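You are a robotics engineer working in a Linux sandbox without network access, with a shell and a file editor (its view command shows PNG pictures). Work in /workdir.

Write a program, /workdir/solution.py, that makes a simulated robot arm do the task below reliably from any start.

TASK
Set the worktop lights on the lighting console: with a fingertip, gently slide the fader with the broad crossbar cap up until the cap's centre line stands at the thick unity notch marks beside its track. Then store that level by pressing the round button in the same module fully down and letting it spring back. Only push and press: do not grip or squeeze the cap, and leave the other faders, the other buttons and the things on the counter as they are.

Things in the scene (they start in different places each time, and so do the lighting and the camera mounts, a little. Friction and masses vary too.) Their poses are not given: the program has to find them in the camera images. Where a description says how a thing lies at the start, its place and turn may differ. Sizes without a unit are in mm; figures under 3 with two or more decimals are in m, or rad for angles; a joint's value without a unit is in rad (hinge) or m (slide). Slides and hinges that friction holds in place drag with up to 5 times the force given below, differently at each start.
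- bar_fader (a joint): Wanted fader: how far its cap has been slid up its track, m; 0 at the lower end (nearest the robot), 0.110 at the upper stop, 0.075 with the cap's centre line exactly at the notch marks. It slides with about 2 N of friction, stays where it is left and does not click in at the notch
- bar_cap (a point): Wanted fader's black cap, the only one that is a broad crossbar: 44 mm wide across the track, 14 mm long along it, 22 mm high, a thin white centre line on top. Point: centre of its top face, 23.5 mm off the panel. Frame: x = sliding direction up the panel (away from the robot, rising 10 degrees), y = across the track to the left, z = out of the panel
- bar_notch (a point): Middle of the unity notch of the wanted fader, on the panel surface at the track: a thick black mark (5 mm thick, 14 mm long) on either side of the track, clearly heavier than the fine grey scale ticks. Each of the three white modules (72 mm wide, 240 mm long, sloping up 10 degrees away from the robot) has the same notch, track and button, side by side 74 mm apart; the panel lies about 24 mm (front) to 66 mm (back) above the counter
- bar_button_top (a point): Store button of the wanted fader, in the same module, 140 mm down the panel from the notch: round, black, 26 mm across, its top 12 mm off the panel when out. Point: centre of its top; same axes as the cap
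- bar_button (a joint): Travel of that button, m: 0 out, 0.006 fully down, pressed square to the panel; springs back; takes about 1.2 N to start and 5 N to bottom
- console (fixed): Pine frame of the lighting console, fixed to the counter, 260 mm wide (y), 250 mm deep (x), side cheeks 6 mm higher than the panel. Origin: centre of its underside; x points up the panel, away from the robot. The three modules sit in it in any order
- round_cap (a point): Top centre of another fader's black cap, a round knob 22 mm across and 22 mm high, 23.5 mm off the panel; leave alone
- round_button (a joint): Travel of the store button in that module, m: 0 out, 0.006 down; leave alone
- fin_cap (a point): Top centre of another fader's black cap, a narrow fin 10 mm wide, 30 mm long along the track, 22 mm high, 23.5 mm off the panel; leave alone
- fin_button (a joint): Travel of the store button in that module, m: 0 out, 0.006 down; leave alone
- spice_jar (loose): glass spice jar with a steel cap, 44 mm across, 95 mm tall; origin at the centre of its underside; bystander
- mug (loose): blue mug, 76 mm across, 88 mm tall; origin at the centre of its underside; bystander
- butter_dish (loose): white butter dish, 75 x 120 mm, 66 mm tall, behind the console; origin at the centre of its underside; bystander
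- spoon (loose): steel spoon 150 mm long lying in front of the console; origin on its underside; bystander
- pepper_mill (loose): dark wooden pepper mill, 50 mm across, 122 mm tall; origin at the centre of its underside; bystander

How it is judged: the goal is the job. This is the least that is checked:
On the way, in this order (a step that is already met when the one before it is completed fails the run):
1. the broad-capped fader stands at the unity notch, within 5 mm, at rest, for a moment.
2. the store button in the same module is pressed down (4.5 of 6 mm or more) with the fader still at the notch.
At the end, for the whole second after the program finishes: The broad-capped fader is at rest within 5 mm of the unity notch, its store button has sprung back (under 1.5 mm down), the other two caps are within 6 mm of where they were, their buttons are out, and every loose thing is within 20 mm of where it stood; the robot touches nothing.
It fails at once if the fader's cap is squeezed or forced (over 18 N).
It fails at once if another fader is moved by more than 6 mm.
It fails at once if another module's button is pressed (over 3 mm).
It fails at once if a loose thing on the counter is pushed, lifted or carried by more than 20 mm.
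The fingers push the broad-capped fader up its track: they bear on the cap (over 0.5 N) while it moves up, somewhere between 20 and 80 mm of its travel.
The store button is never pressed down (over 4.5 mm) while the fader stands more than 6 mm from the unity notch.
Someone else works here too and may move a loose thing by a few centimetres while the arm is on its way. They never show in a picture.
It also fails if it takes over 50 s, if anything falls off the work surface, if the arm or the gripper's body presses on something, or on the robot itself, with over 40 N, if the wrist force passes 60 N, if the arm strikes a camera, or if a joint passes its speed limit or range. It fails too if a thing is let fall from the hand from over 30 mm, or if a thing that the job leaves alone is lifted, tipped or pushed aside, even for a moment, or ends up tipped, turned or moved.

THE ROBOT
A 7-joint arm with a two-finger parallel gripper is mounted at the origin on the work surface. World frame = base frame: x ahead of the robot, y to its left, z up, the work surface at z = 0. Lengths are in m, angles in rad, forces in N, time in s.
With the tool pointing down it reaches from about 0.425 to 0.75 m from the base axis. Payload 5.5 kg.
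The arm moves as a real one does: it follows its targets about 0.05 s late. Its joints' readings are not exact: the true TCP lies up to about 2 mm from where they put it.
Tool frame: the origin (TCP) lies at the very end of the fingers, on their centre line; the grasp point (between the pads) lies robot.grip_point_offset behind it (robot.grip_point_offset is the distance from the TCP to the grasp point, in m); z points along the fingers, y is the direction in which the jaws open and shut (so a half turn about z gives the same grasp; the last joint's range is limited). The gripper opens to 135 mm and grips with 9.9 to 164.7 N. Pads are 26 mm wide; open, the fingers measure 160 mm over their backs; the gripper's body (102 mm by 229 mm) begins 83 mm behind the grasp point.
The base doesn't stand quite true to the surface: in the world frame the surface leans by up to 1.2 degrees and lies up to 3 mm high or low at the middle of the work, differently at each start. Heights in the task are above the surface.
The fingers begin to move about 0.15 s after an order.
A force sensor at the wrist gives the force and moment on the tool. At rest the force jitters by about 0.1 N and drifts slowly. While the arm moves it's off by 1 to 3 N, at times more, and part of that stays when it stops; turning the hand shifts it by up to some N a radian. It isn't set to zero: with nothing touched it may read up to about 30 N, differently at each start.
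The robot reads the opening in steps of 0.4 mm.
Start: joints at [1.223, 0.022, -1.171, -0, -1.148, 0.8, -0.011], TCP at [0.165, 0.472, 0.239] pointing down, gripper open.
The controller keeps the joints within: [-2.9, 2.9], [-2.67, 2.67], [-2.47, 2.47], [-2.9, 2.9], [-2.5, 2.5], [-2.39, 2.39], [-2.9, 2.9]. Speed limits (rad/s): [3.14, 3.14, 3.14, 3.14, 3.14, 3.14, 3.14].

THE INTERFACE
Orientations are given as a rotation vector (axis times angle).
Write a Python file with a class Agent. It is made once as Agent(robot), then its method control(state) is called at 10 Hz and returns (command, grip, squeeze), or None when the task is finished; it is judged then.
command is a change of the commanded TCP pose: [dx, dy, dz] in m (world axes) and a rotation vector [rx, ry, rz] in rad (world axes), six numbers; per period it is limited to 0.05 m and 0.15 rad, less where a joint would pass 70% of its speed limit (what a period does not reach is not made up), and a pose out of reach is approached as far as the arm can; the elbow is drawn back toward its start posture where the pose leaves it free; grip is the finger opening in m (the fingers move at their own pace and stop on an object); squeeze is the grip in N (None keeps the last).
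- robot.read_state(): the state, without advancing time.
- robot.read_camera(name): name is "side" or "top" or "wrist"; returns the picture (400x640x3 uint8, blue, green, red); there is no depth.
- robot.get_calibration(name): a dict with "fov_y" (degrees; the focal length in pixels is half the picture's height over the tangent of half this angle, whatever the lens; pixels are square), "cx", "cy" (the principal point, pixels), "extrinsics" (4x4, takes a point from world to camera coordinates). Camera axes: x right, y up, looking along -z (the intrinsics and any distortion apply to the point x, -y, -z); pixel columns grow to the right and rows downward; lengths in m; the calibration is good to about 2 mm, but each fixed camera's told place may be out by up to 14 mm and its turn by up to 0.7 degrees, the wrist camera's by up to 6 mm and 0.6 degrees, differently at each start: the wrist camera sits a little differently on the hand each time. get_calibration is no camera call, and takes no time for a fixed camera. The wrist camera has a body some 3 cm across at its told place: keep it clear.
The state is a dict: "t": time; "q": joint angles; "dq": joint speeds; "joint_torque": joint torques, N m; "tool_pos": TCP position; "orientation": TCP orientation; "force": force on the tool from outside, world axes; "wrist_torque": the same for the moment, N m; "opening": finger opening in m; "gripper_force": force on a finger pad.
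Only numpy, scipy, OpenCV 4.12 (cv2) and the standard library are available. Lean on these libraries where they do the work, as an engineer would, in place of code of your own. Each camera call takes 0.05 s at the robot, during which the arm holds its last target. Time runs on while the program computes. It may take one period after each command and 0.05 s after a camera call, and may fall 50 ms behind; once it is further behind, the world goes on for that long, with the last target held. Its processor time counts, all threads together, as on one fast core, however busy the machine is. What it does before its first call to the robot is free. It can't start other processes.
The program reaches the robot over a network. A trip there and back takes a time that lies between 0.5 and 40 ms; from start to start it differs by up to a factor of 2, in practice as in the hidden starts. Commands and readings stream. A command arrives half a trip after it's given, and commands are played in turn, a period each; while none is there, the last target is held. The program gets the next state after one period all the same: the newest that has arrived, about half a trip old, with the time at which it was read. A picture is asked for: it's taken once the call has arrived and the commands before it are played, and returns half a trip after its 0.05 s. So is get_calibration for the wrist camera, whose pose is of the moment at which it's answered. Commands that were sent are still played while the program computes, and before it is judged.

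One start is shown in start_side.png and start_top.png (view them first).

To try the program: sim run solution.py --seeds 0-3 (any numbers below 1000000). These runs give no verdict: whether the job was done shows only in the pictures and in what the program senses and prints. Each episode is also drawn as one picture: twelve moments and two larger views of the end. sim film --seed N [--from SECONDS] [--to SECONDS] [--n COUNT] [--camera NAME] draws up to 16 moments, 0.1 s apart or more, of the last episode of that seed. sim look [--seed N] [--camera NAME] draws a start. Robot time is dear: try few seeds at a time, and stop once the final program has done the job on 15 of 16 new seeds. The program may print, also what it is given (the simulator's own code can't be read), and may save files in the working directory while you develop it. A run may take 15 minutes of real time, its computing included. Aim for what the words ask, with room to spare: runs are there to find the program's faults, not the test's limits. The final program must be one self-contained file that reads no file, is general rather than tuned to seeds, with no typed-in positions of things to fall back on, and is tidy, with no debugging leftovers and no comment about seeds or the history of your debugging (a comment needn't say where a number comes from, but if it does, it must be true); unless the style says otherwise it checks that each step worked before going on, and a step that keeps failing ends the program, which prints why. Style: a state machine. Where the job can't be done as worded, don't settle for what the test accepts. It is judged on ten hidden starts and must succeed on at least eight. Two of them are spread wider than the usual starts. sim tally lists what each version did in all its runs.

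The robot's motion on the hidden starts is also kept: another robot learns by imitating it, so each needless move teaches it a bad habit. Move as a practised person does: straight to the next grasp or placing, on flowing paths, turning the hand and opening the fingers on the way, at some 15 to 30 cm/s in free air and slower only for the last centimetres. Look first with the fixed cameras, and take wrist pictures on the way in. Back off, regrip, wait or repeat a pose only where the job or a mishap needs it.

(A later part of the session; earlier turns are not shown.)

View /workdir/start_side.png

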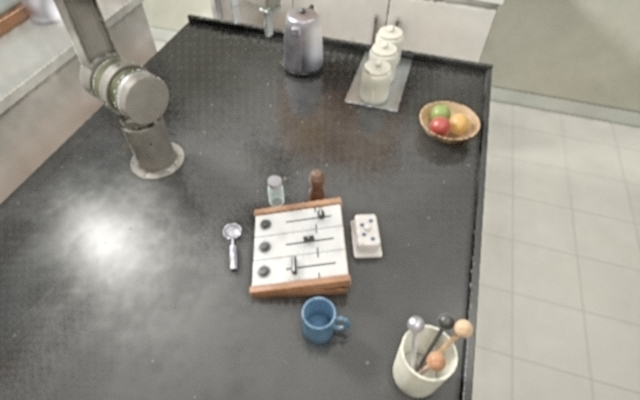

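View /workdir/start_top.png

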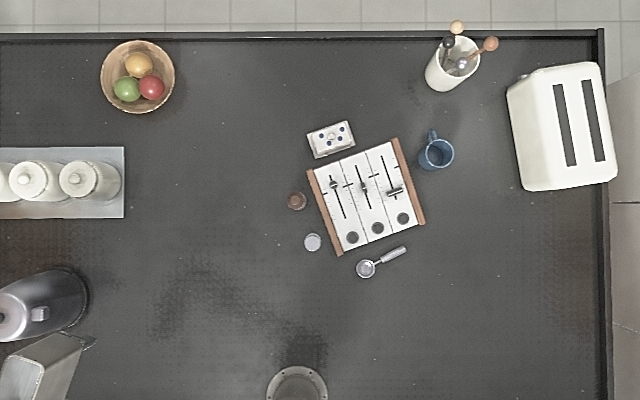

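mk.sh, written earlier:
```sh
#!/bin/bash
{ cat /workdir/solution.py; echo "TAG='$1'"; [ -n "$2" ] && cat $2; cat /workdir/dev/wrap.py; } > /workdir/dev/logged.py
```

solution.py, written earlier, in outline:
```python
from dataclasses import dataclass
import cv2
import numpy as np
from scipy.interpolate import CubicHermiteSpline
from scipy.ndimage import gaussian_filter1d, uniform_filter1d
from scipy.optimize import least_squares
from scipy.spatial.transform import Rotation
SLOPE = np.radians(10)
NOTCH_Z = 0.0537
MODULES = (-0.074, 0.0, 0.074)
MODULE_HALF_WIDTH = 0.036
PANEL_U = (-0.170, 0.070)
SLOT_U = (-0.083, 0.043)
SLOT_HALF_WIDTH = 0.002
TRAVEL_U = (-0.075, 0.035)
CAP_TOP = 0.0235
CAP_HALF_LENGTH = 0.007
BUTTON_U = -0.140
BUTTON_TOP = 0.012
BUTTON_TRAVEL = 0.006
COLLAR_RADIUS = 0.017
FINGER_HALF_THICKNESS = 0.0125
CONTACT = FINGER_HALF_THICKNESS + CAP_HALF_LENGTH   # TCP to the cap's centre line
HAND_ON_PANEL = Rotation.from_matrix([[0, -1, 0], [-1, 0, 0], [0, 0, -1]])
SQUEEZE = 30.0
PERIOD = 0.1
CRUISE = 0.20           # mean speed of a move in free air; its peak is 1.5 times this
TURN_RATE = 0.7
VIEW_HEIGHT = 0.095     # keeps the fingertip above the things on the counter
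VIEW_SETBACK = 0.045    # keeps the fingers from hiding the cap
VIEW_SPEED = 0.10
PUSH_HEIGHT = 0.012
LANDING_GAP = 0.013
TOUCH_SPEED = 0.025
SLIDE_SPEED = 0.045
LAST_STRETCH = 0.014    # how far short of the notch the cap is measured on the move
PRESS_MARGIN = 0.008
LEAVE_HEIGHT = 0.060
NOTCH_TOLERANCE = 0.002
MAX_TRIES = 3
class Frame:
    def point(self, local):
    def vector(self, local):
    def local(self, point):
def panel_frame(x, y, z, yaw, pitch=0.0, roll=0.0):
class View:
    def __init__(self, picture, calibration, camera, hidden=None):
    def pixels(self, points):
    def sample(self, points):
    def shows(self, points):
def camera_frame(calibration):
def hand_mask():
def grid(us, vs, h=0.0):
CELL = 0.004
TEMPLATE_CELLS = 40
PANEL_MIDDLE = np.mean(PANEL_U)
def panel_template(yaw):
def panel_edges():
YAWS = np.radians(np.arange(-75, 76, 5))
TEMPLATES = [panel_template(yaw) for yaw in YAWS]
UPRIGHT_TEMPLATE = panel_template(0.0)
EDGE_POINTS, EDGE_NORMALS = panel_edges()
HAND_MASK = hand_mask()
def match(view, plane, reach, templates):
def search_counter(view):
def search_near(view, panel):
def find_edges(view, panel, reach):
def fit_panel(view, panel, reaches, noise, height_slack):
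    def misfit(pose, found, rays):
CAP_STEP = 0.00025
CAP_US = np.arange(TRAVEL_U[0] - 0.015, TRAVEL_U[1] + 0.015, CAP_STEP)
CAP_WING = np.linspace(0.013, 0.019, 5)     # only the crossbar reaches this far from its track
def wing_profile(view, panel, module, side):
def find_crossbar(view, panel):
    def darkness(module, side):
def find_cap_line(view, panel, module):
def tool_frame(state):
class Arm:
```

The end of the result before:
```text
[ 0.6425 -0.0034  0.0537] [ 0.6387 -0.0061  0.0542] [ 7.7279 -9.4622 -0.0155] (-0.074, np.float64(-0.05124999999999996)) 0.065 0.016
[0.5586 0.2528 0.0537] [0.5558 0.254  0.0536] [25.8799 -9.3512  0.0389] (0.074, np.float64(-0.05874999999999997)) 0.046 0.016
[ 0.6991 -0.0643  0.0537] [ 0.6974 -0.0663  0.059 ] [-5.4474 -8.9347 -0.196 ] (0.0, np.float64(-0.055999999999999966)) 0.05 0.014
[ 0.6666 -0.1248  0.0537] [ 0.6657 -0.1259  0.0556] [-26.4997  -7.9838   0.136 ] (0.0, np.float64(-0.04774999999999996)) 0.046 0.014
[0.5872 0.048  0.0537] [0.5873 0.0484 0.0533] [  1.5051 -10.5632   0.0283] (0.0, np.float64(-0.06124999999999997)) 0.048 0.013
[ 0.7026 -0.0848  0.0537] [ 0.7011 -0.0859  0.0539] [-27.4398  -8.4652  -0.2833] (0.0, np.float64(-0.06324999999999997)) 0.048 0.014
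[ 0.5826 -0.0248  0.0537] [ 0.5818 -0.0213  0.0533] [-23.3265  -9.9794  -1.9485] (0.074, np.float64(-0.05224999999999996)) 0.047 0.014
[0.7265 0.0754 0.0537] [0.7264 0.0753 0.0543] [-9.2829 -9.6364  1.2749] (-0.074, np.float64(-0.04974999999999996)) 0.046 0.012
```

```bash
cd /workdir; dev/mk.sh a; sim run dev/logged.py --seeds 0-1
cat > dev/show.py <<'E'
import sys,pickle,glob,numpy as np
np.set_printoptions(precision=1,suppress=True,linewidth=170,floatmode='fixed')
for f in sys.argv[1:]:
    L=pickle.load(open(f,'rb'));print(f);f0=None
    for r in L['rows']:
        if r['name']=='approach' and r['cpu']<.005: f0=r['st']['force'];continue
        if f0 is None:f0=r['st']['force']
        o,M=r['panel'];m=np.array([0,r['module'],0])
        print('%.3f %-13s cpu%3d'%(r['st']['t'],r['name'],r['cpu']*1e3),'tcp',((r['st']['tool_pos']-o)@M-m)*1e3,'tgt',((r['tgt']-o)@M-m)*1e3,'F',(r['st']['force']-f0)@M,'cap %.1f'%(r['cap']*1e3),o*1e3 if r['cpu']>.005 else '')
E
python3 dev/show.py data/a_*
```

```text
seed 0: ran (13.97 s)
  peaks (forces smoothed over 0.04 s; joint_speed as a share of its limit): {'wrist_N': 20.66, 'joint_speed': 0.21}
  printed:
    cap 0.0012500000000000844 [-0.01803987  0.00066124  0.01222684]
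    True 0.0012500000000000844
    log a_665_-125
seed 1: ran (12.15 s)
  peaks (forces smoothed over 0.04 s; joint_speed as a share of its limit): {'wrist_N': 14.39, 'joint_speed': 0.4}
  printed:
    cap 0.002000000000000085 [-0.02312385  0.07459538  0.01232602]
    True 0.0017500000000000848
    log a_555_254
seed 0 drawn, picture: /workdir/pics/film_12_0.png
seed 1 drawn, picture: /workdir/pics/film_12_1.png
2 run
data/a_555_254.pkl
0.050 survey        cpu 83 tcp [-223.3  292.7  222.9] tgt [-222.1  289.8  222.2] F [0.0 0.0 0.0] cap -58.7 [555.8 254.0  53.6]
1.825 approach      cpu 14 tcp [-113.4   19.2  108.9] tgt [-110.1   17.6   87.0] F [0.8 0.1 1.3] cap -59.2 [571.3 243.4  50.2]
2.000 descend       cpu  0 tcp [-111.2   18.2   97.6] tgt [-106.4   14.1   74.5] F [0.0 0.6 2.2] cap -59.2 
2.100 descend       cpu  0 tcp [-108.6   16.5   85.3] tgt [-101.6    9.5   61.5] F [0.2 0.8 0.0] cap -59.2 
2.200 descend       cpu  0 tcp [-104.6   12.8   71.7] tgt [-96.9   4.9  49.1] F [ 0.7  0.5 -0.8] cap -59.2 
2.300 descend       cpu  0 tcp [-99.9   8.2  58.2] tgt [-93.2   1.4  38.1] F [ 0.9  0.5 -0.0] cap -59.2 
2.400 descend       cpu  0 tcp [-95.4   3.8  45.9] tgt [-91.7   0.0  29.5] F [0.8 0.0 0.4] cap -59.2 
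2.500 descend       cpu  0 tcp [-92.3   0.9  35.5] tgt [-91.5   0.0  23.2] F [ 0.9  0.4 -0.5] cap -59.2 
2.600 descend       cpu  0 tcp [-91.4  -0.0  27.6] tgt [-90.7   0.0  18.3] F [ 0.5  0.6 -0.4] cap -59.2 
2.700 descend       cpu  0 tcp [-91.0  -0.0  21.9] tgt [-89.3  -0.0  14.8] F [0.1 0.3 0.1] cap -59.2 
2.800 descend       cpu  0 tcp [-90.0   0.0  17.6] tgt [-87.5   0.0  12.7] F [ 0.2  0.6 -0.0] cap -59.2 
2.900 descend       cpu  0 tcp [-88.7   0.1  14.3] tgt [-85.2   0.0  12.0] F [0.2 0.7 0.1] cap -59.2 
3.000 descend       cpu  0 tcp [-88.5   0.1  11.1] tgt [-82.2   0.0  12.0] F [-0.1  0.4  0.2] cap -59.2 
3.100 slide         cpu  0 tcp [-87.2   0.2   9.1] tgt [-78.1   0.0  12.0] F [-0.6  0.5 -0.5] cap -59.2 
3.200 slide         cpu  0 tcp [-82.8   0.2   9.3] tgt [-73.3   0.0  12.0] F [-4.7 -0.5 -4.9] cap -59.2 
3.300 slide         cpu  0 tcp [-78.0   0.2  10.2] tgt [-68.0   0.0  12.0] F [-5.5  0.4 -4.7] cap -59.2 
3.400 slide         cpu  0 tcp [-72.2   0.1  11.1] tgt [-62.3   0.0  12.0] F [-5.2  0.2 -4.2] cap -59.2 
3.500 slide         cpu  0 tcp [-66.2   0.0  11.7] tgt [-56.5   0.0  12.0] F [-5.0  0.5 -5.0] cap -59.2 
3.600 slide         cpu  0 tcp [-60.2  -0.0  12.1] tgt [-50.8   0.0  12.0] F [-4.9  0.3 -5.2] cap -59.2 
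3.700 slide         cpu  0 tcp [-54.3   0.0  12.3] tgt [-45.4   0.0  12.0] F [-5.4 -2.6 -4.2] cap -59.2 
3.800 slide         cpu  0 tcp [-48.6   0.0  12.4] tgt [-40.6   0.0  12.0] F [-4.7 -1.9 -4.3] cap -59.2 
3.900 slide         cpu  0 tcp [-43.3  -0.0  12.4] tgt [-36.6   0.0  12.0] F [-5.3 -2.0 -3.6] cap -59.2 
4.000 slide         cpu  0 tcp [-38.7  -0.1  12.4] tgt [-33.5   0.0  12.0] F [-5.2 -2.1 -3.8] cap -59.2 
4.100 slide         cpu 10 tcp [-34.5   0.4   8.7] tgt [-30.8   0.5   8.5] F [-5.0 -2.2 -4.0] cap -7.0 [570.6 242.3  53.5]
4.283 finish_slide  cpu  0 tcp [-31.8   0.4   8.7] tgt [-29.0   0.4   9.0] F [-5.2 -2.8 -3.9] cap -7.0 
4.383 finish_slide  cpu  0 tcp [-29.7   0.5   9.0] tgt [-27.6   0.3   9.7] F [-5.0 -0.9 -4.3] cap -7.0 
4.483 finish_slide  cpu  0 tcp [-28.0   0.6   9.6] tgt [-26.5   0.2  10.5] F [-5.2 -0.4 -4.5] cap -7.0 
4.583 finish_slide  cpu  0 tcp [-26.8   0.7  10.4] tgt [-25.8   0.1  11.3] F [-5.0  0.6 -4.4] cap -7.0 
4.683 finish_slide  cpu  0 tcp [-25.9   0.8  11.2] tgt [-25.4   0.0  11.8] F [-5.0  0.3 -4.6] cap -7.0 
4.783 finish_slide  cpu  0 tcp [-25.2   0.7  11.9] tgt [-25.3  -0.0  12.0] F [-4.9  1.0 -4.4] cap -7.0 
4.883 finish_slide  cpu  0 tcp [-24.8   0.7  12.4] tgt [-25.3  -0.0  12.0] F [-4.8  0.9 -4.2] cap -7.0 
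4.983 finish_slide  cpu  0 tcp [-24.7   0.6  12.5] tgt [-25.3  -0.0  12.0] F [-5.1  0.7 -4.1] cap -7.0 
5.083 finish_slide  cpu 12 tcp [-23.1   0.6  12.3] tgt [-27.2  -0.0  12.3] F [-4.9  0.9 -3.8] cap 2.0 [569.1 241.5  53.8]
5.267 reach_button  cpu  0 tcp [-23.1   0.6  12.3] tgt [-36.4  -0.0  13.6] F [-4.9  0.9 -3.7] cap 2.0 
5.367 reach_button  cpu  0 tcp [-25.8   0.5  13.5] tgt [-50.1  -0.0  15.5] F [1.5 0.3 0.5] cap 2.0 
5.467 reach_button  cpu  0 tcp [-37.1  -0.1  15.2] tgt [-66.6  -0.0  17.6] F [ 0.6  0.4 -0.0] cap 2.0 
5.567 reach_button  cpu  0 tcp [-52.0  -0.7  17.2] tgt [-84.7  -0.0  19.7] F [2.0 0.2 0.3] cap 2.0 
5.667 reach_button  cpu  0 tcp [-68.9  -1.5  19.5] tgt [-102.7   -0.0   21.4] F [ 0.5 -0.1 -0.1] cap 2.0 
5.767 reach_button  cpu  0 tcp [-87.0  -1.9  21.6] tgt [-119.3   -0.0   22.6] F [ 0.3  0.5 -0.1] cap 2.0 
5.867 reach_button  cpu  0 tcp [-104.7   -1.8   23.3] tgt [-132.9   -0.0   23.0] F [0.2 0.3 0.1] cap 2.0 
5.967 reach_button  cpu  0 tcp [-120.5   -1.5   24.4] tgt [-142.2   -0.0   22.2] F [-1.0  0.6  0.0] cap 2.0 
6.067 reach_button  cpu  0 tcp [-133.0   -1.3   24.5] tgt [-145.6    0.0   20.0] F [ 0.4 -0.4  0.8] cap 2.0 
6.167 reach_button  cpu  0 tcp [-141.2   -0.6   23.0] tgt [-145.6    0.0   19.4] F [-0.8  0.2  0.3] cap 2.0 
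6.267 press         cpu  0 tcp [-144.2    0.3   20.7] tgt [-145.6   -0.0   18.8] F [-0.1  0.8 -0.1] cap 2.0 
6.367 press         cpu  0 tcp [-145.0    1.0   19.9] tgt [-145.6   -0.0   18.2] F [-0.1  0.6 -0.3] cap 2.0 
6.467 press         cpu  0 tcp [-145.7    1.4   19.2] tgt [-145.6   -0.0   17.6] F [ 0.2  0.6 -0.1] cap 2.0 
6.567 press         cpu  0 tcp [-146.4    1.4   18.5] tgt [-145.6   -0.0   17.0] F [ 0.6  0.8 -0.1] cap 2.0 
6.667 press         cpu  0 tcp [-146.9    0.5   18.0] tgt [-145.6   -0.0   16.4] F [0.5 0.3 0.4] cap 2.0 
6.767 press         cpu  0 tcp [-146.6    0.4   17.5] tgt [-145.6   -0.0   15.8] F [0.4 0.3 0.3] cap 2.0 
6.867 press         cpu  0 tcp [-145.7    0.4   17.1] tgt [-145.6   -0.0   15.2] F [0.9 0.6 0.0] cap 2.0 
6.967 press         cpu  0 tcp [-145.3    0.4   16.7] tgt [-145.6   -0.0   14.6] F [0.8 0.5 0.3] cap 2.0 
7.067 press         cpu  0 tcp [-145.0    0.3   16.3] tgt [-145.6   -0.0   14.0] F [0.7 0.2 0.0] cap 2.0 
7.167 press         cpu  0 tcp [-144.7    0.3   15.9] tgt [-145.6   -0.0   13.4] F [ 0.5  0.4 -0.0] cap 2.0 
7.267 press         cpu  0 tcp [-144.5    0.3   15.5] tgt [-145.6   -0.0   12.8] F [0.4 0.1 0.1] cap 2.0 
7.367 press         cpu  0 tcp [-144.3    0.3   15.1] tgt [-145.6   -0.0   12.2] F [0.2 0.3 0.4] cap 2.0 
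7.467 press         cpu  0 tcp [-144.1    0.3   14.7] tgt [-145.6   -0.0   11.6] F [-0.1  0.2  1.2] cap 2.0 
7.567 press         cpu  0 tcp [-144.5    0.3   13.6] tgt [-145.6   -0.0   11.0] F [-0.0  0.5  0.2] cap 2.0 
7.667 press         cpu  0 tcp [-144.9    0.3   12.5] tgt [-145.6   -0.0   10.4] F [ 0.3 -0.0  0.2] cap 2.0 
7.767 press         cpu  0 tcp [-144.9    0.3   11.7] tgt [-145.6   -0.0    9.8] F [0.7 0.1 1.9] cap 2.0 
7.867 press         cpu  0 tcp [-144.9    0.3   11.0] tgt [-145.6   -0.0    9.2] F [0.7 0.1 2.0] cap 2.0 
7.967 press         cpu  0 tcp [-144.9    0.3   10.3] tgt [-145.6   -0.0    8.6] F [ 1.1 -0.4  2.5] cap 2.0 
8.067 press         cpu  0 tcp [-144.9    0.3    9.7] tgt [-145.6   -0.0    8.0] F [1.1 0.0 2.9] cap 2.0 
8.167 press         cpu  0 tcp [-144.9    0.3    9.0] tgt [-145.6   -0.0    7.4] F [ 1.4 -0.3  3.3] cap 2.0 
8.267 press         cpu  0 tcp [-144.9    0.3    8.4] tgt [-145.6   -0.0    6.8] F [ 1.2 -0.2  3.5] cap 2.0 
8.367 press         cpu  0 tcp [-145.0    0.3    7.8] tgt [-145.6   -0.0    6.2] F [ 1.2 -0.4  4.3] cap 2.0 
8.467 press         cpu  0 tcp [-145.0    0.2    7.2] tgt [-145.6   -0.0    5.6] F [ 1.4 -0.4  4.2] cap 2.0 
8.567 press         cpu  0 tcp [-145.0    0.3    6.6] tgt [-145.6   -0.0    5.0] F [ 1.4 -0.4  4.7] cap 2.0 
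8.667 press         cpu  0 tcp [-144.9    0.2    6.1] tgt [-145.6   -0.0    5.0] F [ 0.4 -0.6 10.9] cap 2.0 
8.767 leave         cpu  0 tcp [-144.9    0.2    6.0] tgt [-145.6   -0.0    5.0] F [-0.9 -1.0 14.7] cap 2.0 
8.867 leave         cpu  0 tcp [-144.9    0.2    6.0] tgt [-145.6   -0.0    5.0] F [-1.0 -0.8 14.7] cap 2.0 
8.967 leave         cpu  0 tcp [-144.9    0.2    6.0] tgt [-145.6   -0.0    5.2] F [-0.9 -0.8 14.7] cap 2.0 
9.067 leave         cpu  0 tcp [-144.9    0.2    6.0] tgt [-145.6   -0.0    5.6] F [-1.0 -0.7 14.6] cap 2.0 
9.167 leave         cpu  0 tcp [-144.9    0.2    6.0] tgt [-145.6   -0.0    6.3] F [-1.1 -0.9 14.6] cap 2.0 
9.267 leave         cpu  0 tcp [-144.9    0.2    6.0] tgt [-145.6   -0.0    7.3] F [-0.8 -0.8 14.7] cap 2.0 
9.367 leave         cpu  0 tcp [-144.9    0.2    6.0] tgt [-145.6   -0.0    8.5] F [-0.8 -0.9 14.7] cap 2.0 
9.467 leave         cpu  0 tcp [-144.9    0.2    6.0] tgt [-145.6   -0.0    9.9] F [-0.8 -0.8 14.6] cap 2.0 
9.567 leave         cpu  0 tcp [-144.9    0.2    6.0] tgt [-145.6   -0.0   11.5] F [-0.9 -0.9 14.6] cap 2.0 
9.667 leave         cpu  0 tcp [-144.9    0.2    6.0] tgt [-145.6   -0.0   13.2] F [-0.9 -0.8 14.6] cap 2.0 
9.767 leave         cpu  0 tcp [-144.9    0.2    6.0] tgt [-145.6   -0.0   15.0] F [-0.8 -0.9 14.7] cap 2.0 
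9.867 leave         cpu  0 tcp [-145.0    0.3    6.6] tgt [-145.6   -0.0   17.0] F [ 2.1 -0.6  3.9] cap 2.0 
9.967 leave         cpu  0 tcp [-145.1    0.3    8.8] tgt [-145.6   -0.0   21.9] F [2.8 0.3 2.2] cap 2.0 
10.067 leave         cpu  0 tcp [-146.7    0.2   13.6] tgt [-145.6   -0.0   31.2] F [ 0.6  0.1 -0.6] cap 2.0 
10.167 leave         cpu  0 tcp [-147.0    0.1   21.6] tgt [-145.6   -0.0   42.5] F [ 0.5  0.4 -0.0] cap 2.0 
10.267 leave         cpu  0 tcp [-145.9    0.2   33.2] tgt [-145.6   -0.0   53.4] F [ 0.7 -0.3  0.3] cap 2.0 
10.367 leave         cpu  0 tcp [-145.3    0.3   45.7] tgt [-145.6   -0.0   61.7] F [ 0.6 -0.0  0.4] cap 2.0 
10.467 leave         cpu  0 tcp [-145.0    0.3   56.5] tgt [-145.6   -0.0   65.0] F [0.7 0.3 0.5] cap 2.0 
10.567 leave         cpu  0 tcp [-144.9    0.3   63.6] tgt [-145.6   -0.0   65.0] F [0.3 0.5 0.4] cap 2.0 
10.667 leave         cpu  0 tcp [-145.0    0.3   65.8] tgt [-145.6   -0.0   65.0] F [0.4 0.3 0.3] cap 2.0 
10.767 leave         cpu 11 tcp [-146.0   -0.9   64.3] tgt [-146.6   -1.2   63.5] F [ 0.6  0.1 -0.1] cap 1.8 [569.0 242.7  54.4]
data/a_665_-125.pkl
0.042 survey        cpu 86 tcp [-682.7  311.8  278.7] tgt [-681.3  311.0  278.5] F [0.0 0.0 0.0] cap -47.5 [ 665.7 -125.9   55.6]
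3.625 approach      cpu 12 tcp [-79.0   4.4 111.6] tgt [-82.2   2.6  88.9] F [ 0.7 -0.7  0.6] cap -48.2 [ 659.3 -123.2   52.0]
3.808 descend       cpu  0 tcp [-80.6   3.5  99.6] tgt [-82.0   2.0  76.0] F [-0.5 -0.5  2.7] cap -48.2 
3.908 descend       cpu  0 tcp [-80.8   3.4  87.8] tgt [-81.6   1.4  62.5] F [0.2 0.4 0.7] cap -48.2 
4.008 descend       cpu  0 tcp [-81.5   2.9  73.8] tgt [-81.2   0.7  49.6] F [-0.5  0.5  0.9] cap -48.2 
4.108 descend       cpu  0 tcp [-81.6   2.5  60.0] tgt [-80.9   0.2  38.2] F [ 0.3 -0.1  0.9] cap -48.2 
4.208 descend       cpu  0 tcp [-81.5   2.2  47.2] tgt [-80.7   0.0  29.5] F [0.4 0.2 0.6] cap -48.2 
4.308 descend       cpu  0 tcp [-81.3   2.0  36.3] tgt [-80.5   0.0  23.2] F [-0.2 -0.0 -0.3] cap -48.2 
4.408 descend       cpu  0 tcp [-81.2   1.9  28.2] tgt [-79.7  -0.0  18.3] F [-0.9  0.1  0.3] cap -48.2 
4.508 descend       cpu  0 tcp [-80.8   1.9  22.4] tgt [-78.3  -0.0  14.8] F [-0.0 -0.2  0.6] cap -48.2 
4.608 descend       cpu  0 tcp [-79.8   1.9  17.9] tgt [-76.5  -0.0  12.7] F [-0.5  0.0  0.7] cap -48.2 
4.708 descend       cpu  0 tcp [-78.7   1.7  14.4] tgt [-74.3  -0.0  12.0] F [ 0.0 -0.1  1.2] cap -48.2 
4.808 descend       cpu  0 tcp [-78.4   0.3  10.9] tgt [-71.1   0.0  12.0] F [-0.2 -0.5  0.7] cap -48.2 
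4.908 slide         cpu  0 tcp [-76.5  -0.2   9.1] tgt [-66.9  -0.0  12.0] F [-0.7 -0.2  0.1] cap -48.2 
5.008 slide         cpu  0 tcp [-69.8   0.7  10.2] tgt [-62.0  -0.0  12.0] F [ 0.1 -0.1  0.5] cap -48.2 
5.108 slide         cpu  0 tcp [-65.6   0.5  11.0] tgt [-56.6  -0.0  12.0] F [-3.4  1.4 -0.6] cap -48.2 
5.208 slide         cpu  0 tcp [-60.9   0.1  11.5] tgt [-51.1  -0.0  12.0] F [-2.8  0.4 -1.1] cap -48.2 
5.308 slide         cpu  0 tcp [-55.2  -0.2  11.9] tgt [-45.7   0.0  12.0] F [-2.3  0.9 -1.7] cap -48.2 
5.408 slide         cpu  0 tcp [-49.4  -0.5  12.2] tgt [-40.8  -0.0  12.0] F [-3.0  1.4 -1.1] cap -48.2 
5.508 slide         cpu  0 tcp [-43.9  -0.7  12.4] tgt [-36.6  -0.0  12.0] F [-2.5  1.1 -0.8] cap -48.2 
5.608 slide         cpu  0 tcp [-39.0  -0.9  12.5] tgt [-33.5  -0.0  12.0] F [-2.7  1.9 -0.3] cap -48.2 
5.708 slide         cpu 11 tcp [-35.9  -1.0   8.7] tgt [-31.7   0.1   8.3] F [-1.8  1.5 -0.3] cap -14.0 [ 659.4 -123.4   56.1]
5.892 finish_slide  cpu  0 tcp [-33.1  -1.0   8.8] tgt [-28.9   0.1   8.9] F [-2.8 -0.5  0.1] cap -14.0 
5.992 finish_slide  cpu  0 tcp [-31.2  -0.9   8.9] tgt [-26.1   0.1   9.6] F [-2.7 -0.9 -0.7] cap -14.0 
6.092 finish_slide  cpu  0 tcp [-28.1  -0.5   9.4] tgt [-23.5   0.0  10.5] F [-2.7 -0.6 -1.3] cap -14.0 
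6.192 finish_slide  cpu  0 tcp [-25.3  -0.1  10.3] tgt [-21.4   0.0  11.2] F [-2.4 -0.9 -1.1] cap -14.0 
6.292 finish_slide  cpu  0 tcp [-22.9   0.2  11.1] tgt [-20.0   0.0  11.8] F [-2.5 -0.7 -1.1] cap -14.0 
6.392 finish_slide  cpu  0 tcp [-20.9   0.3  11.9] tgt [-19.5   0.0  12.0] F [-2.2 -0.3 -1.1] cap -14.0 
6.492 finish_slide  cpu  0 tcp [-19.7   0.4  12.4] tgt [-19.5   0.0  12.0] F [-2.4 -0.2 -0.9] cap -14.0 
6.592 finish_slide  cpu  0 tcp [-19.3   0.4  12.6] tgt [-19.5   0.0  12.0] F [-2.5 -0.2 -1.0] cap -14.0 
6.692 finish_slide  cpu 12 tcp [-18.0   0.7  12.2] tgt [-21.6   0.3  12.2] F [-2.5 -0.3 -0.8] cap 1.3 [ 658.2 -123.0   56.3]
6.867 reach_button  cpu  0 tcp [-18.0   0.7  12.2] tgt [-30.9   0.2  13.5] F [-2.6 -0.3 -0.9] cap 1.3 
6.967 reach_button  cpu  0 tcp [-20.9  -0.2  12.5] tgt [-44.5   0.2  15.4] F [0.6 0.1 0.9] cap 1.3 
7.067 reach_button  cpu  0 tcp [-31.6  -1.3  13.9] tgt [-61.0   0.2  17.5] F [ 0.2 -0.3  1.0] cap 1.3 
7.167 reach_button  cpu  0 tcp [-46.3  -0.9  15.9] tgt [-79.0   0.1  19.6] F [0.4 0.7 1.8] cap 1.3 
7.267 reach_button  cpu  0 tcp [-63.4   0.0  18.2] tgt [-97.0   0.1  21.4] F [-0.4  0.4  1.0] cap 1.3 
7.367 reach_button  cpu  0 tcp [-81.8   1.0  20.3] tgt [-113.5    0.1   22.6] F [0.1 0.3 1.1] cap 1.3 
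7.467 reach_button  cpu  0 tcp [-99.9   2.0  22.1] tgt [-127.1    0.0   23.0] F [-0.6  0.3  0.9] cap 1.3 
7.567 reach_button  cpu  0 tcp [-116.2    2.9   23.2] tgt [-136.4    0.0   22.2] F [-0.8  0.8  0.7] cap 1.3 
7.667 reach_button  cpu  0 tcp [-128.9    2.7   23.4] tgt [-139.8   -0.0   20.0] F [-1.1  0.1  0.7] cap 1.3 
7.767 reach_button  cpu  1 tcp [-136.8    1.8   22.3] tgt [-139.8   -0.0   19.4] F [-1.2  0.2  1.1] cap 1.3 
7.867 press         cpu  0 tcp [-139.5    1.0   20.4] tgt [-139.8   -0.0   18.8] F [-0.2  0.1  0.7] cap 1.3 
7.967 press         cpu  0 tcp [-139.9    0.6   19.7] tgt [-139.8   -0.0   18.2] F [ 0.1 -0.0  0.9] cap 1.3 
8.067 press         cpu  0 tcp [-140.3    0.4   19.1] tgt [-139.8   -0.0   17.6] F [0.0 0.2 1.0] cap 1.3 
8.167 press         cpu  0 tcp [-140.8    0.2   18.6] tgt [-139.8   -0.0   17.0] F [-0.0  0.1  1.0] cap 1.3 
8.267 press         cpu  0 tcp [-141.3   -0.1   18.0] tgt [-139.8   -0.0   16.4] F [-0.0  0.1  1.1] cap 1.3 
8.367 press         cpu  0 tcp [-141.1   -0.1   17.6] tgt [-139.8   -0.0   15.8] F [-0.1 -0.4  1.0] cap 1.3 
8.467 press         cpu  0 tcp [-140.1    0.3   17.3] tgt [-139.8   -0.0   15.2] F [-0.1 -0.2  1.2] cap 1.3 
8.567 press         cpu  0 tcp [-139.7    0.4   16.9] tgt [-139.8   -0.0   14.6] F [-0.0  0.1  0.9] cap 1.3 
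8.667 press         cpu  0 tcp [-139.4    0.5   16.6] tgt [-139.8   -0.0   14.0] F [-0.1 -0.3  0.8] cap 1.3 
8.767 press         cpu  0 tcp [-139.1    0.7   16.3] tgt [-139.8   -0.0   13.4] F [0.0 0.0 0.8] cap 1.3 
8.867 press         cpu  0 tcp [-138.9    0.8   15.9] tgt [-139.8   -0.0   12.8] F [-0.2 -0.0  0.9] cap 1.3 
8.967 press         cpu  0 tcp [-138.7    0.9   15.6] tgt [-139.8   -0.0   12.2] F [-0.2 -0.3  1.2] cap 1.3 
9.067 press         cpu  0 tcp [-138.6    0.9   15.0] tgt [-139.8   -0.0   11.6] F [-0.3 -0.6  1.2] cap 1.3 
9.167 press         cpu  0 tcp [-139.1    0.8   13.7] tgt [-139.8   -0.0   11.0] F [-0.1 -0.1  0.8] cap 1.3 
9.267 press         cpu  0 tcp [-139.4    0.7   12.6] tgt [-139.8   -0.0   10.4] F [ 0.0 -0.1  1.3] cap 1.3 
9.367 press         cpu  0 tcp [-139.6    0.7   11.7] tgt [-139.8   -0.0    9.8] F [0.1 0.1 1.0] cap 1.3 
9.467 press         cpu  0 tcp [-139.6    0.8   11.0] tgt [-139.8   -0.0    9.2] F [ 0.4 -1.3  2.4] cap 1.3 
9.567 press         cpu  0 tcp [-139.7    0.8   10.4] tgt [-139.8   -0.0    8.6] F [ 0.5 -1.6  2.7] cap 1.3 
9.667 press         cpu  0 tcp [-139.7    0.8    9.7] tgt [-139.8   -0.0    8.0] F [ 0.6 -2.3  3.2] cap 1.3 
9.767 press         cpu  0 tcp [-139.7    0.8    9.1] tgt [-139.8   -0.0    7.4] F [ 0.6 -2.5  3.5] cap 1.3 
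9.867 press         cpu  0 tcp [-139.7    0.9    8.5] tgt [-139.8   -0.0    6.8] F [ 0.9 -2.8  3.7] cap 1.3 
9.967 press         cpu  0 tcp [-139.7    0.9    7.9] tgt [-139.8   -0.0    6.2] F [ 1.0 -3.5  4.2] cap 1.3 
10.067 press         cpu  0 tcp [-139.7    0.9    7.3] tgt [-139.8   -0.0    5.6] F [ 1.1 -3.3  4.7] cap 1.3 
10.167 press         cpu  0 tcp [-139.8    1.0    6.7] tgt [-139.8   -0.0    5.0] F [ 1.2 -3.6  5.2] cap 1.3 
10.267 press         cpu  0 tcp [-139.8    0.9    6.1] tgt [-139.8   -0.0    4.4] F [ 0.0 -0.4  5.2] cap 1.3 
10.367 press         cpu  0 tcp [-139.8    0.9    5.5] tgt [-139.8   -0.0    3.8] F [ 0.2 -1.9  8.9] cap 1.3 
10.467 press         cpu  0 tcp [-139.7    0.9    5.4] tgt [-139.8   -0.0    3.8] F [-1.8 -2.4 16.9] cap 1.3 
10.567 leave         cpu  0 tcp [-139.7    0.9    5.3] tgt [-139.8   -0.0    3.8] F [-3.3 -3.4 21.2] cap 1.3 
10.667 leave         cpu  0 tcp [-139.7    0.9    5.3] tgt [-139.8   -0.0    3.8] F [-3.3 -3.2 21.3] cap 1.3 
10.767 leave         cpu  0 tcp [-139.7    0.9    5.3] tgt [-139.8   -0.0    4.0] F [-3.3 -3.2 21.3] cap 1.3 
10.867 leave         cpu  0 tcp [-139.7    0.9    5.3] tgt [-139.8   -0.0    4.4] F [-3.3 -3.2 21.2] cap 1.3 
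10.967 leave         cpu  0 tcp [-139.7    0.9    5.3] tgt [-139.8   -0.0    5.1] F [-3.3 -3.2 21.3] cap 1.3 
11.067 leave         cpu  0 tcp [-139.7    0.9    5.3] tgt [-139.8   -0.0    6.1] F [-3.3 -3.2 21.2] cap 1.3 
11.167 leave         cpu  0 tcp [-139.7    0.9    5.3] tgt [-139.8   -0.0    7.3] F [-3.4 -3.3 21.3] cap 1.3 
11.267 leave         cpu  0 tcp [-139.7    0.9    5.3] tgt [-139.8   -0.0    8.7] F [-3.3 -3.2 21.3] cap 1.3 
11.367 leave         cpu  0 tcp [-139.7    0.9    5.3] tgt [-139.8   -0.0   10.3] F [-3.4 -3.3 21.3] cap 1.3 
11.467 leave         cpu  0 tcp [-139.7    0.9    5.3] tgt [-139.8   -0.0   12.0] F [-3.4 -3.3 21.2] cap 1.3 
11.567 leave         cpu  0 tcp [-139.7    0.9    5.3] tgt [-139.8   -0.0   13.8] F [-3.3 -3.2 21.3] cap 1.3 
11.667 leave         cpu  0 tcp [-139.7    0.9    5.7] tgt [-139.8   -0.0   15.8] F [-0.6 -2.0  5.6] cap 1.3 
11.767 leave         cpu  0 tcp [-139.8    0.9    6.6] tgt [-139.8   -0.0   20.7] F [2.3 1.0 3.8] cap 1.3 
11.867 leave         cpu  0 tcp [-140.3    0.4   10.9] tgt [-139.8   -0.0   30.0] F [0.6 0.4 1.3] cap 1.3 
11.967 leave         cpu  0 tcp [-141.4   -0.6   18.7] tgt [-139.8   -0.0   41.3] F [-0.4 -0.2 -0.7] cap 1.3 
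12.067 leave         cpu  0 tcp [-140.2   -0.8   30.5] tgt [-139.8   -0.0   52.2] F [0.3 0.0 0.2] cap 1.3 
12.167 leave         cpu  0 tcp [-139.2   -1.2   43.2] tgt [-139.8   -0.0   60.5] F [-0.2 -0.2  0.3] cap 1.3 
12.267 leave         cpu  0 tcp [-138.8   -1.3   54.4] tgt [-139.8   -0.0   63.8] F [-0.8  0.0  1.3] cap 1.3 
12.367 leave         cpu  0 tcp [-138.9   -0.9   62.1] tgt [-139.8   -0.0   63.8] F [-0.3  0.2  2.0] cap 1.3 
12.467 leave         cpu  0 tcp [-139.1   -0.4   64.6] tgt [-139.8   -0.0   63.8] F [-0.3  0.2  1.5] cap 1.3 
12.567 leave         cpu 18 tcp [-140.3   -1.9   62.1] tgt [-140.9   -1.7   61.3] F [-0.2  0.2  0.5] cap 1.3 [ 659.0 -122.1   57.6]
```

```bash
cd /workdir; cat > dev/timing.py <<'E'
import sys,pickle,glob;sys.path.insert(0,'/workdir')
from solution import *
np.set_printoptions(precision=1,suppress=True)
for f in sys.argv[1:]:
    L=pickle.load(open(f,'rb'));ev=L['ev'];t0=tool_frame(ev[0][1]);c=camera_frame(L['cal']['wrist']);mo,mr=t0.local(c.origin),t0.rotation.inv()*c.rotation
    o,M=L['rows'][-1]['panel'];ref=Frame(o,Rotation.from_matrix(M));print(f)
    for i,e in enumerate(ev):
        if e[0]=='wrist':
            b,a=ev[i-1][1],ev[i+1][1];s='dt %.3f '%(a['t']-b['t'])
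            for back in(0,.04,.05,.06):
                w=back/(a['t']-b['t']);tl=tool_frame(a);tl.origin=tl.origin+w*(b['tool_pos']-a['tool_pos'])
                v=View(e[1],L['cal']['wrist'],Frame(tl.point(mo),tl.rotation*mr),HAND_MASK)
                p=fit_panel(v,search_near(v,ref),(.008,.003),.0005,.01);s+=str(ref.local(p.origin)*1e3)
            print(s)
E
python3 dev/timing.py data/a_*
```

View /workdir/pics/film_12_1.png

```text
data/a_555_254.pkl
dt 0.075 [ 1.7 -0.5 -4.4][ 0.8  0.2 -0.8][0.6 0.3 0.1][0.4 0.5 1. ]
dt 0.083 [ 1.  -1.1 -1. ][-0.  -1.1 -1.1][-0.3 -1.1 -1.1][-0.6 -1.1 -1.1]
dt 0.083 [-0.5 -1.1 -0.6][-0.4 -1.1 -0.6][-0.4 -1.1 -0.6][-0.5 -1.1 -0.5]
dt 0.075 [ 0. -0.  0.][-0. -0.  0.][ 0. -0.  0.][-0.  0.  0.]
data/a_665_-125.pkl
dt 0.083 [-0.2 -0.9 -5.6][-0.  -0.6 -1.7][-0.  -0.5 -0.7][-0.  -0.4  0.3]
dt 0.083 [ 0.7 -1.  -1.7][-0.4 -0.9 -1.7][-0.7 -0.9 -1.6][-1.  -0.9 -1.6]
dt 0.075 [-0.5 -1.2 -1.2][-0.5 -1.2 -1.2][-0.5 -1.2 -1.2][-0.5 -1.2 -1.2]
dt 0.083 [ 0. -0. -0.][ 0.  -0.1 -0. ][ 0.1 -0.1 -0. ][ 0.1 -0.2 -0. ]
```

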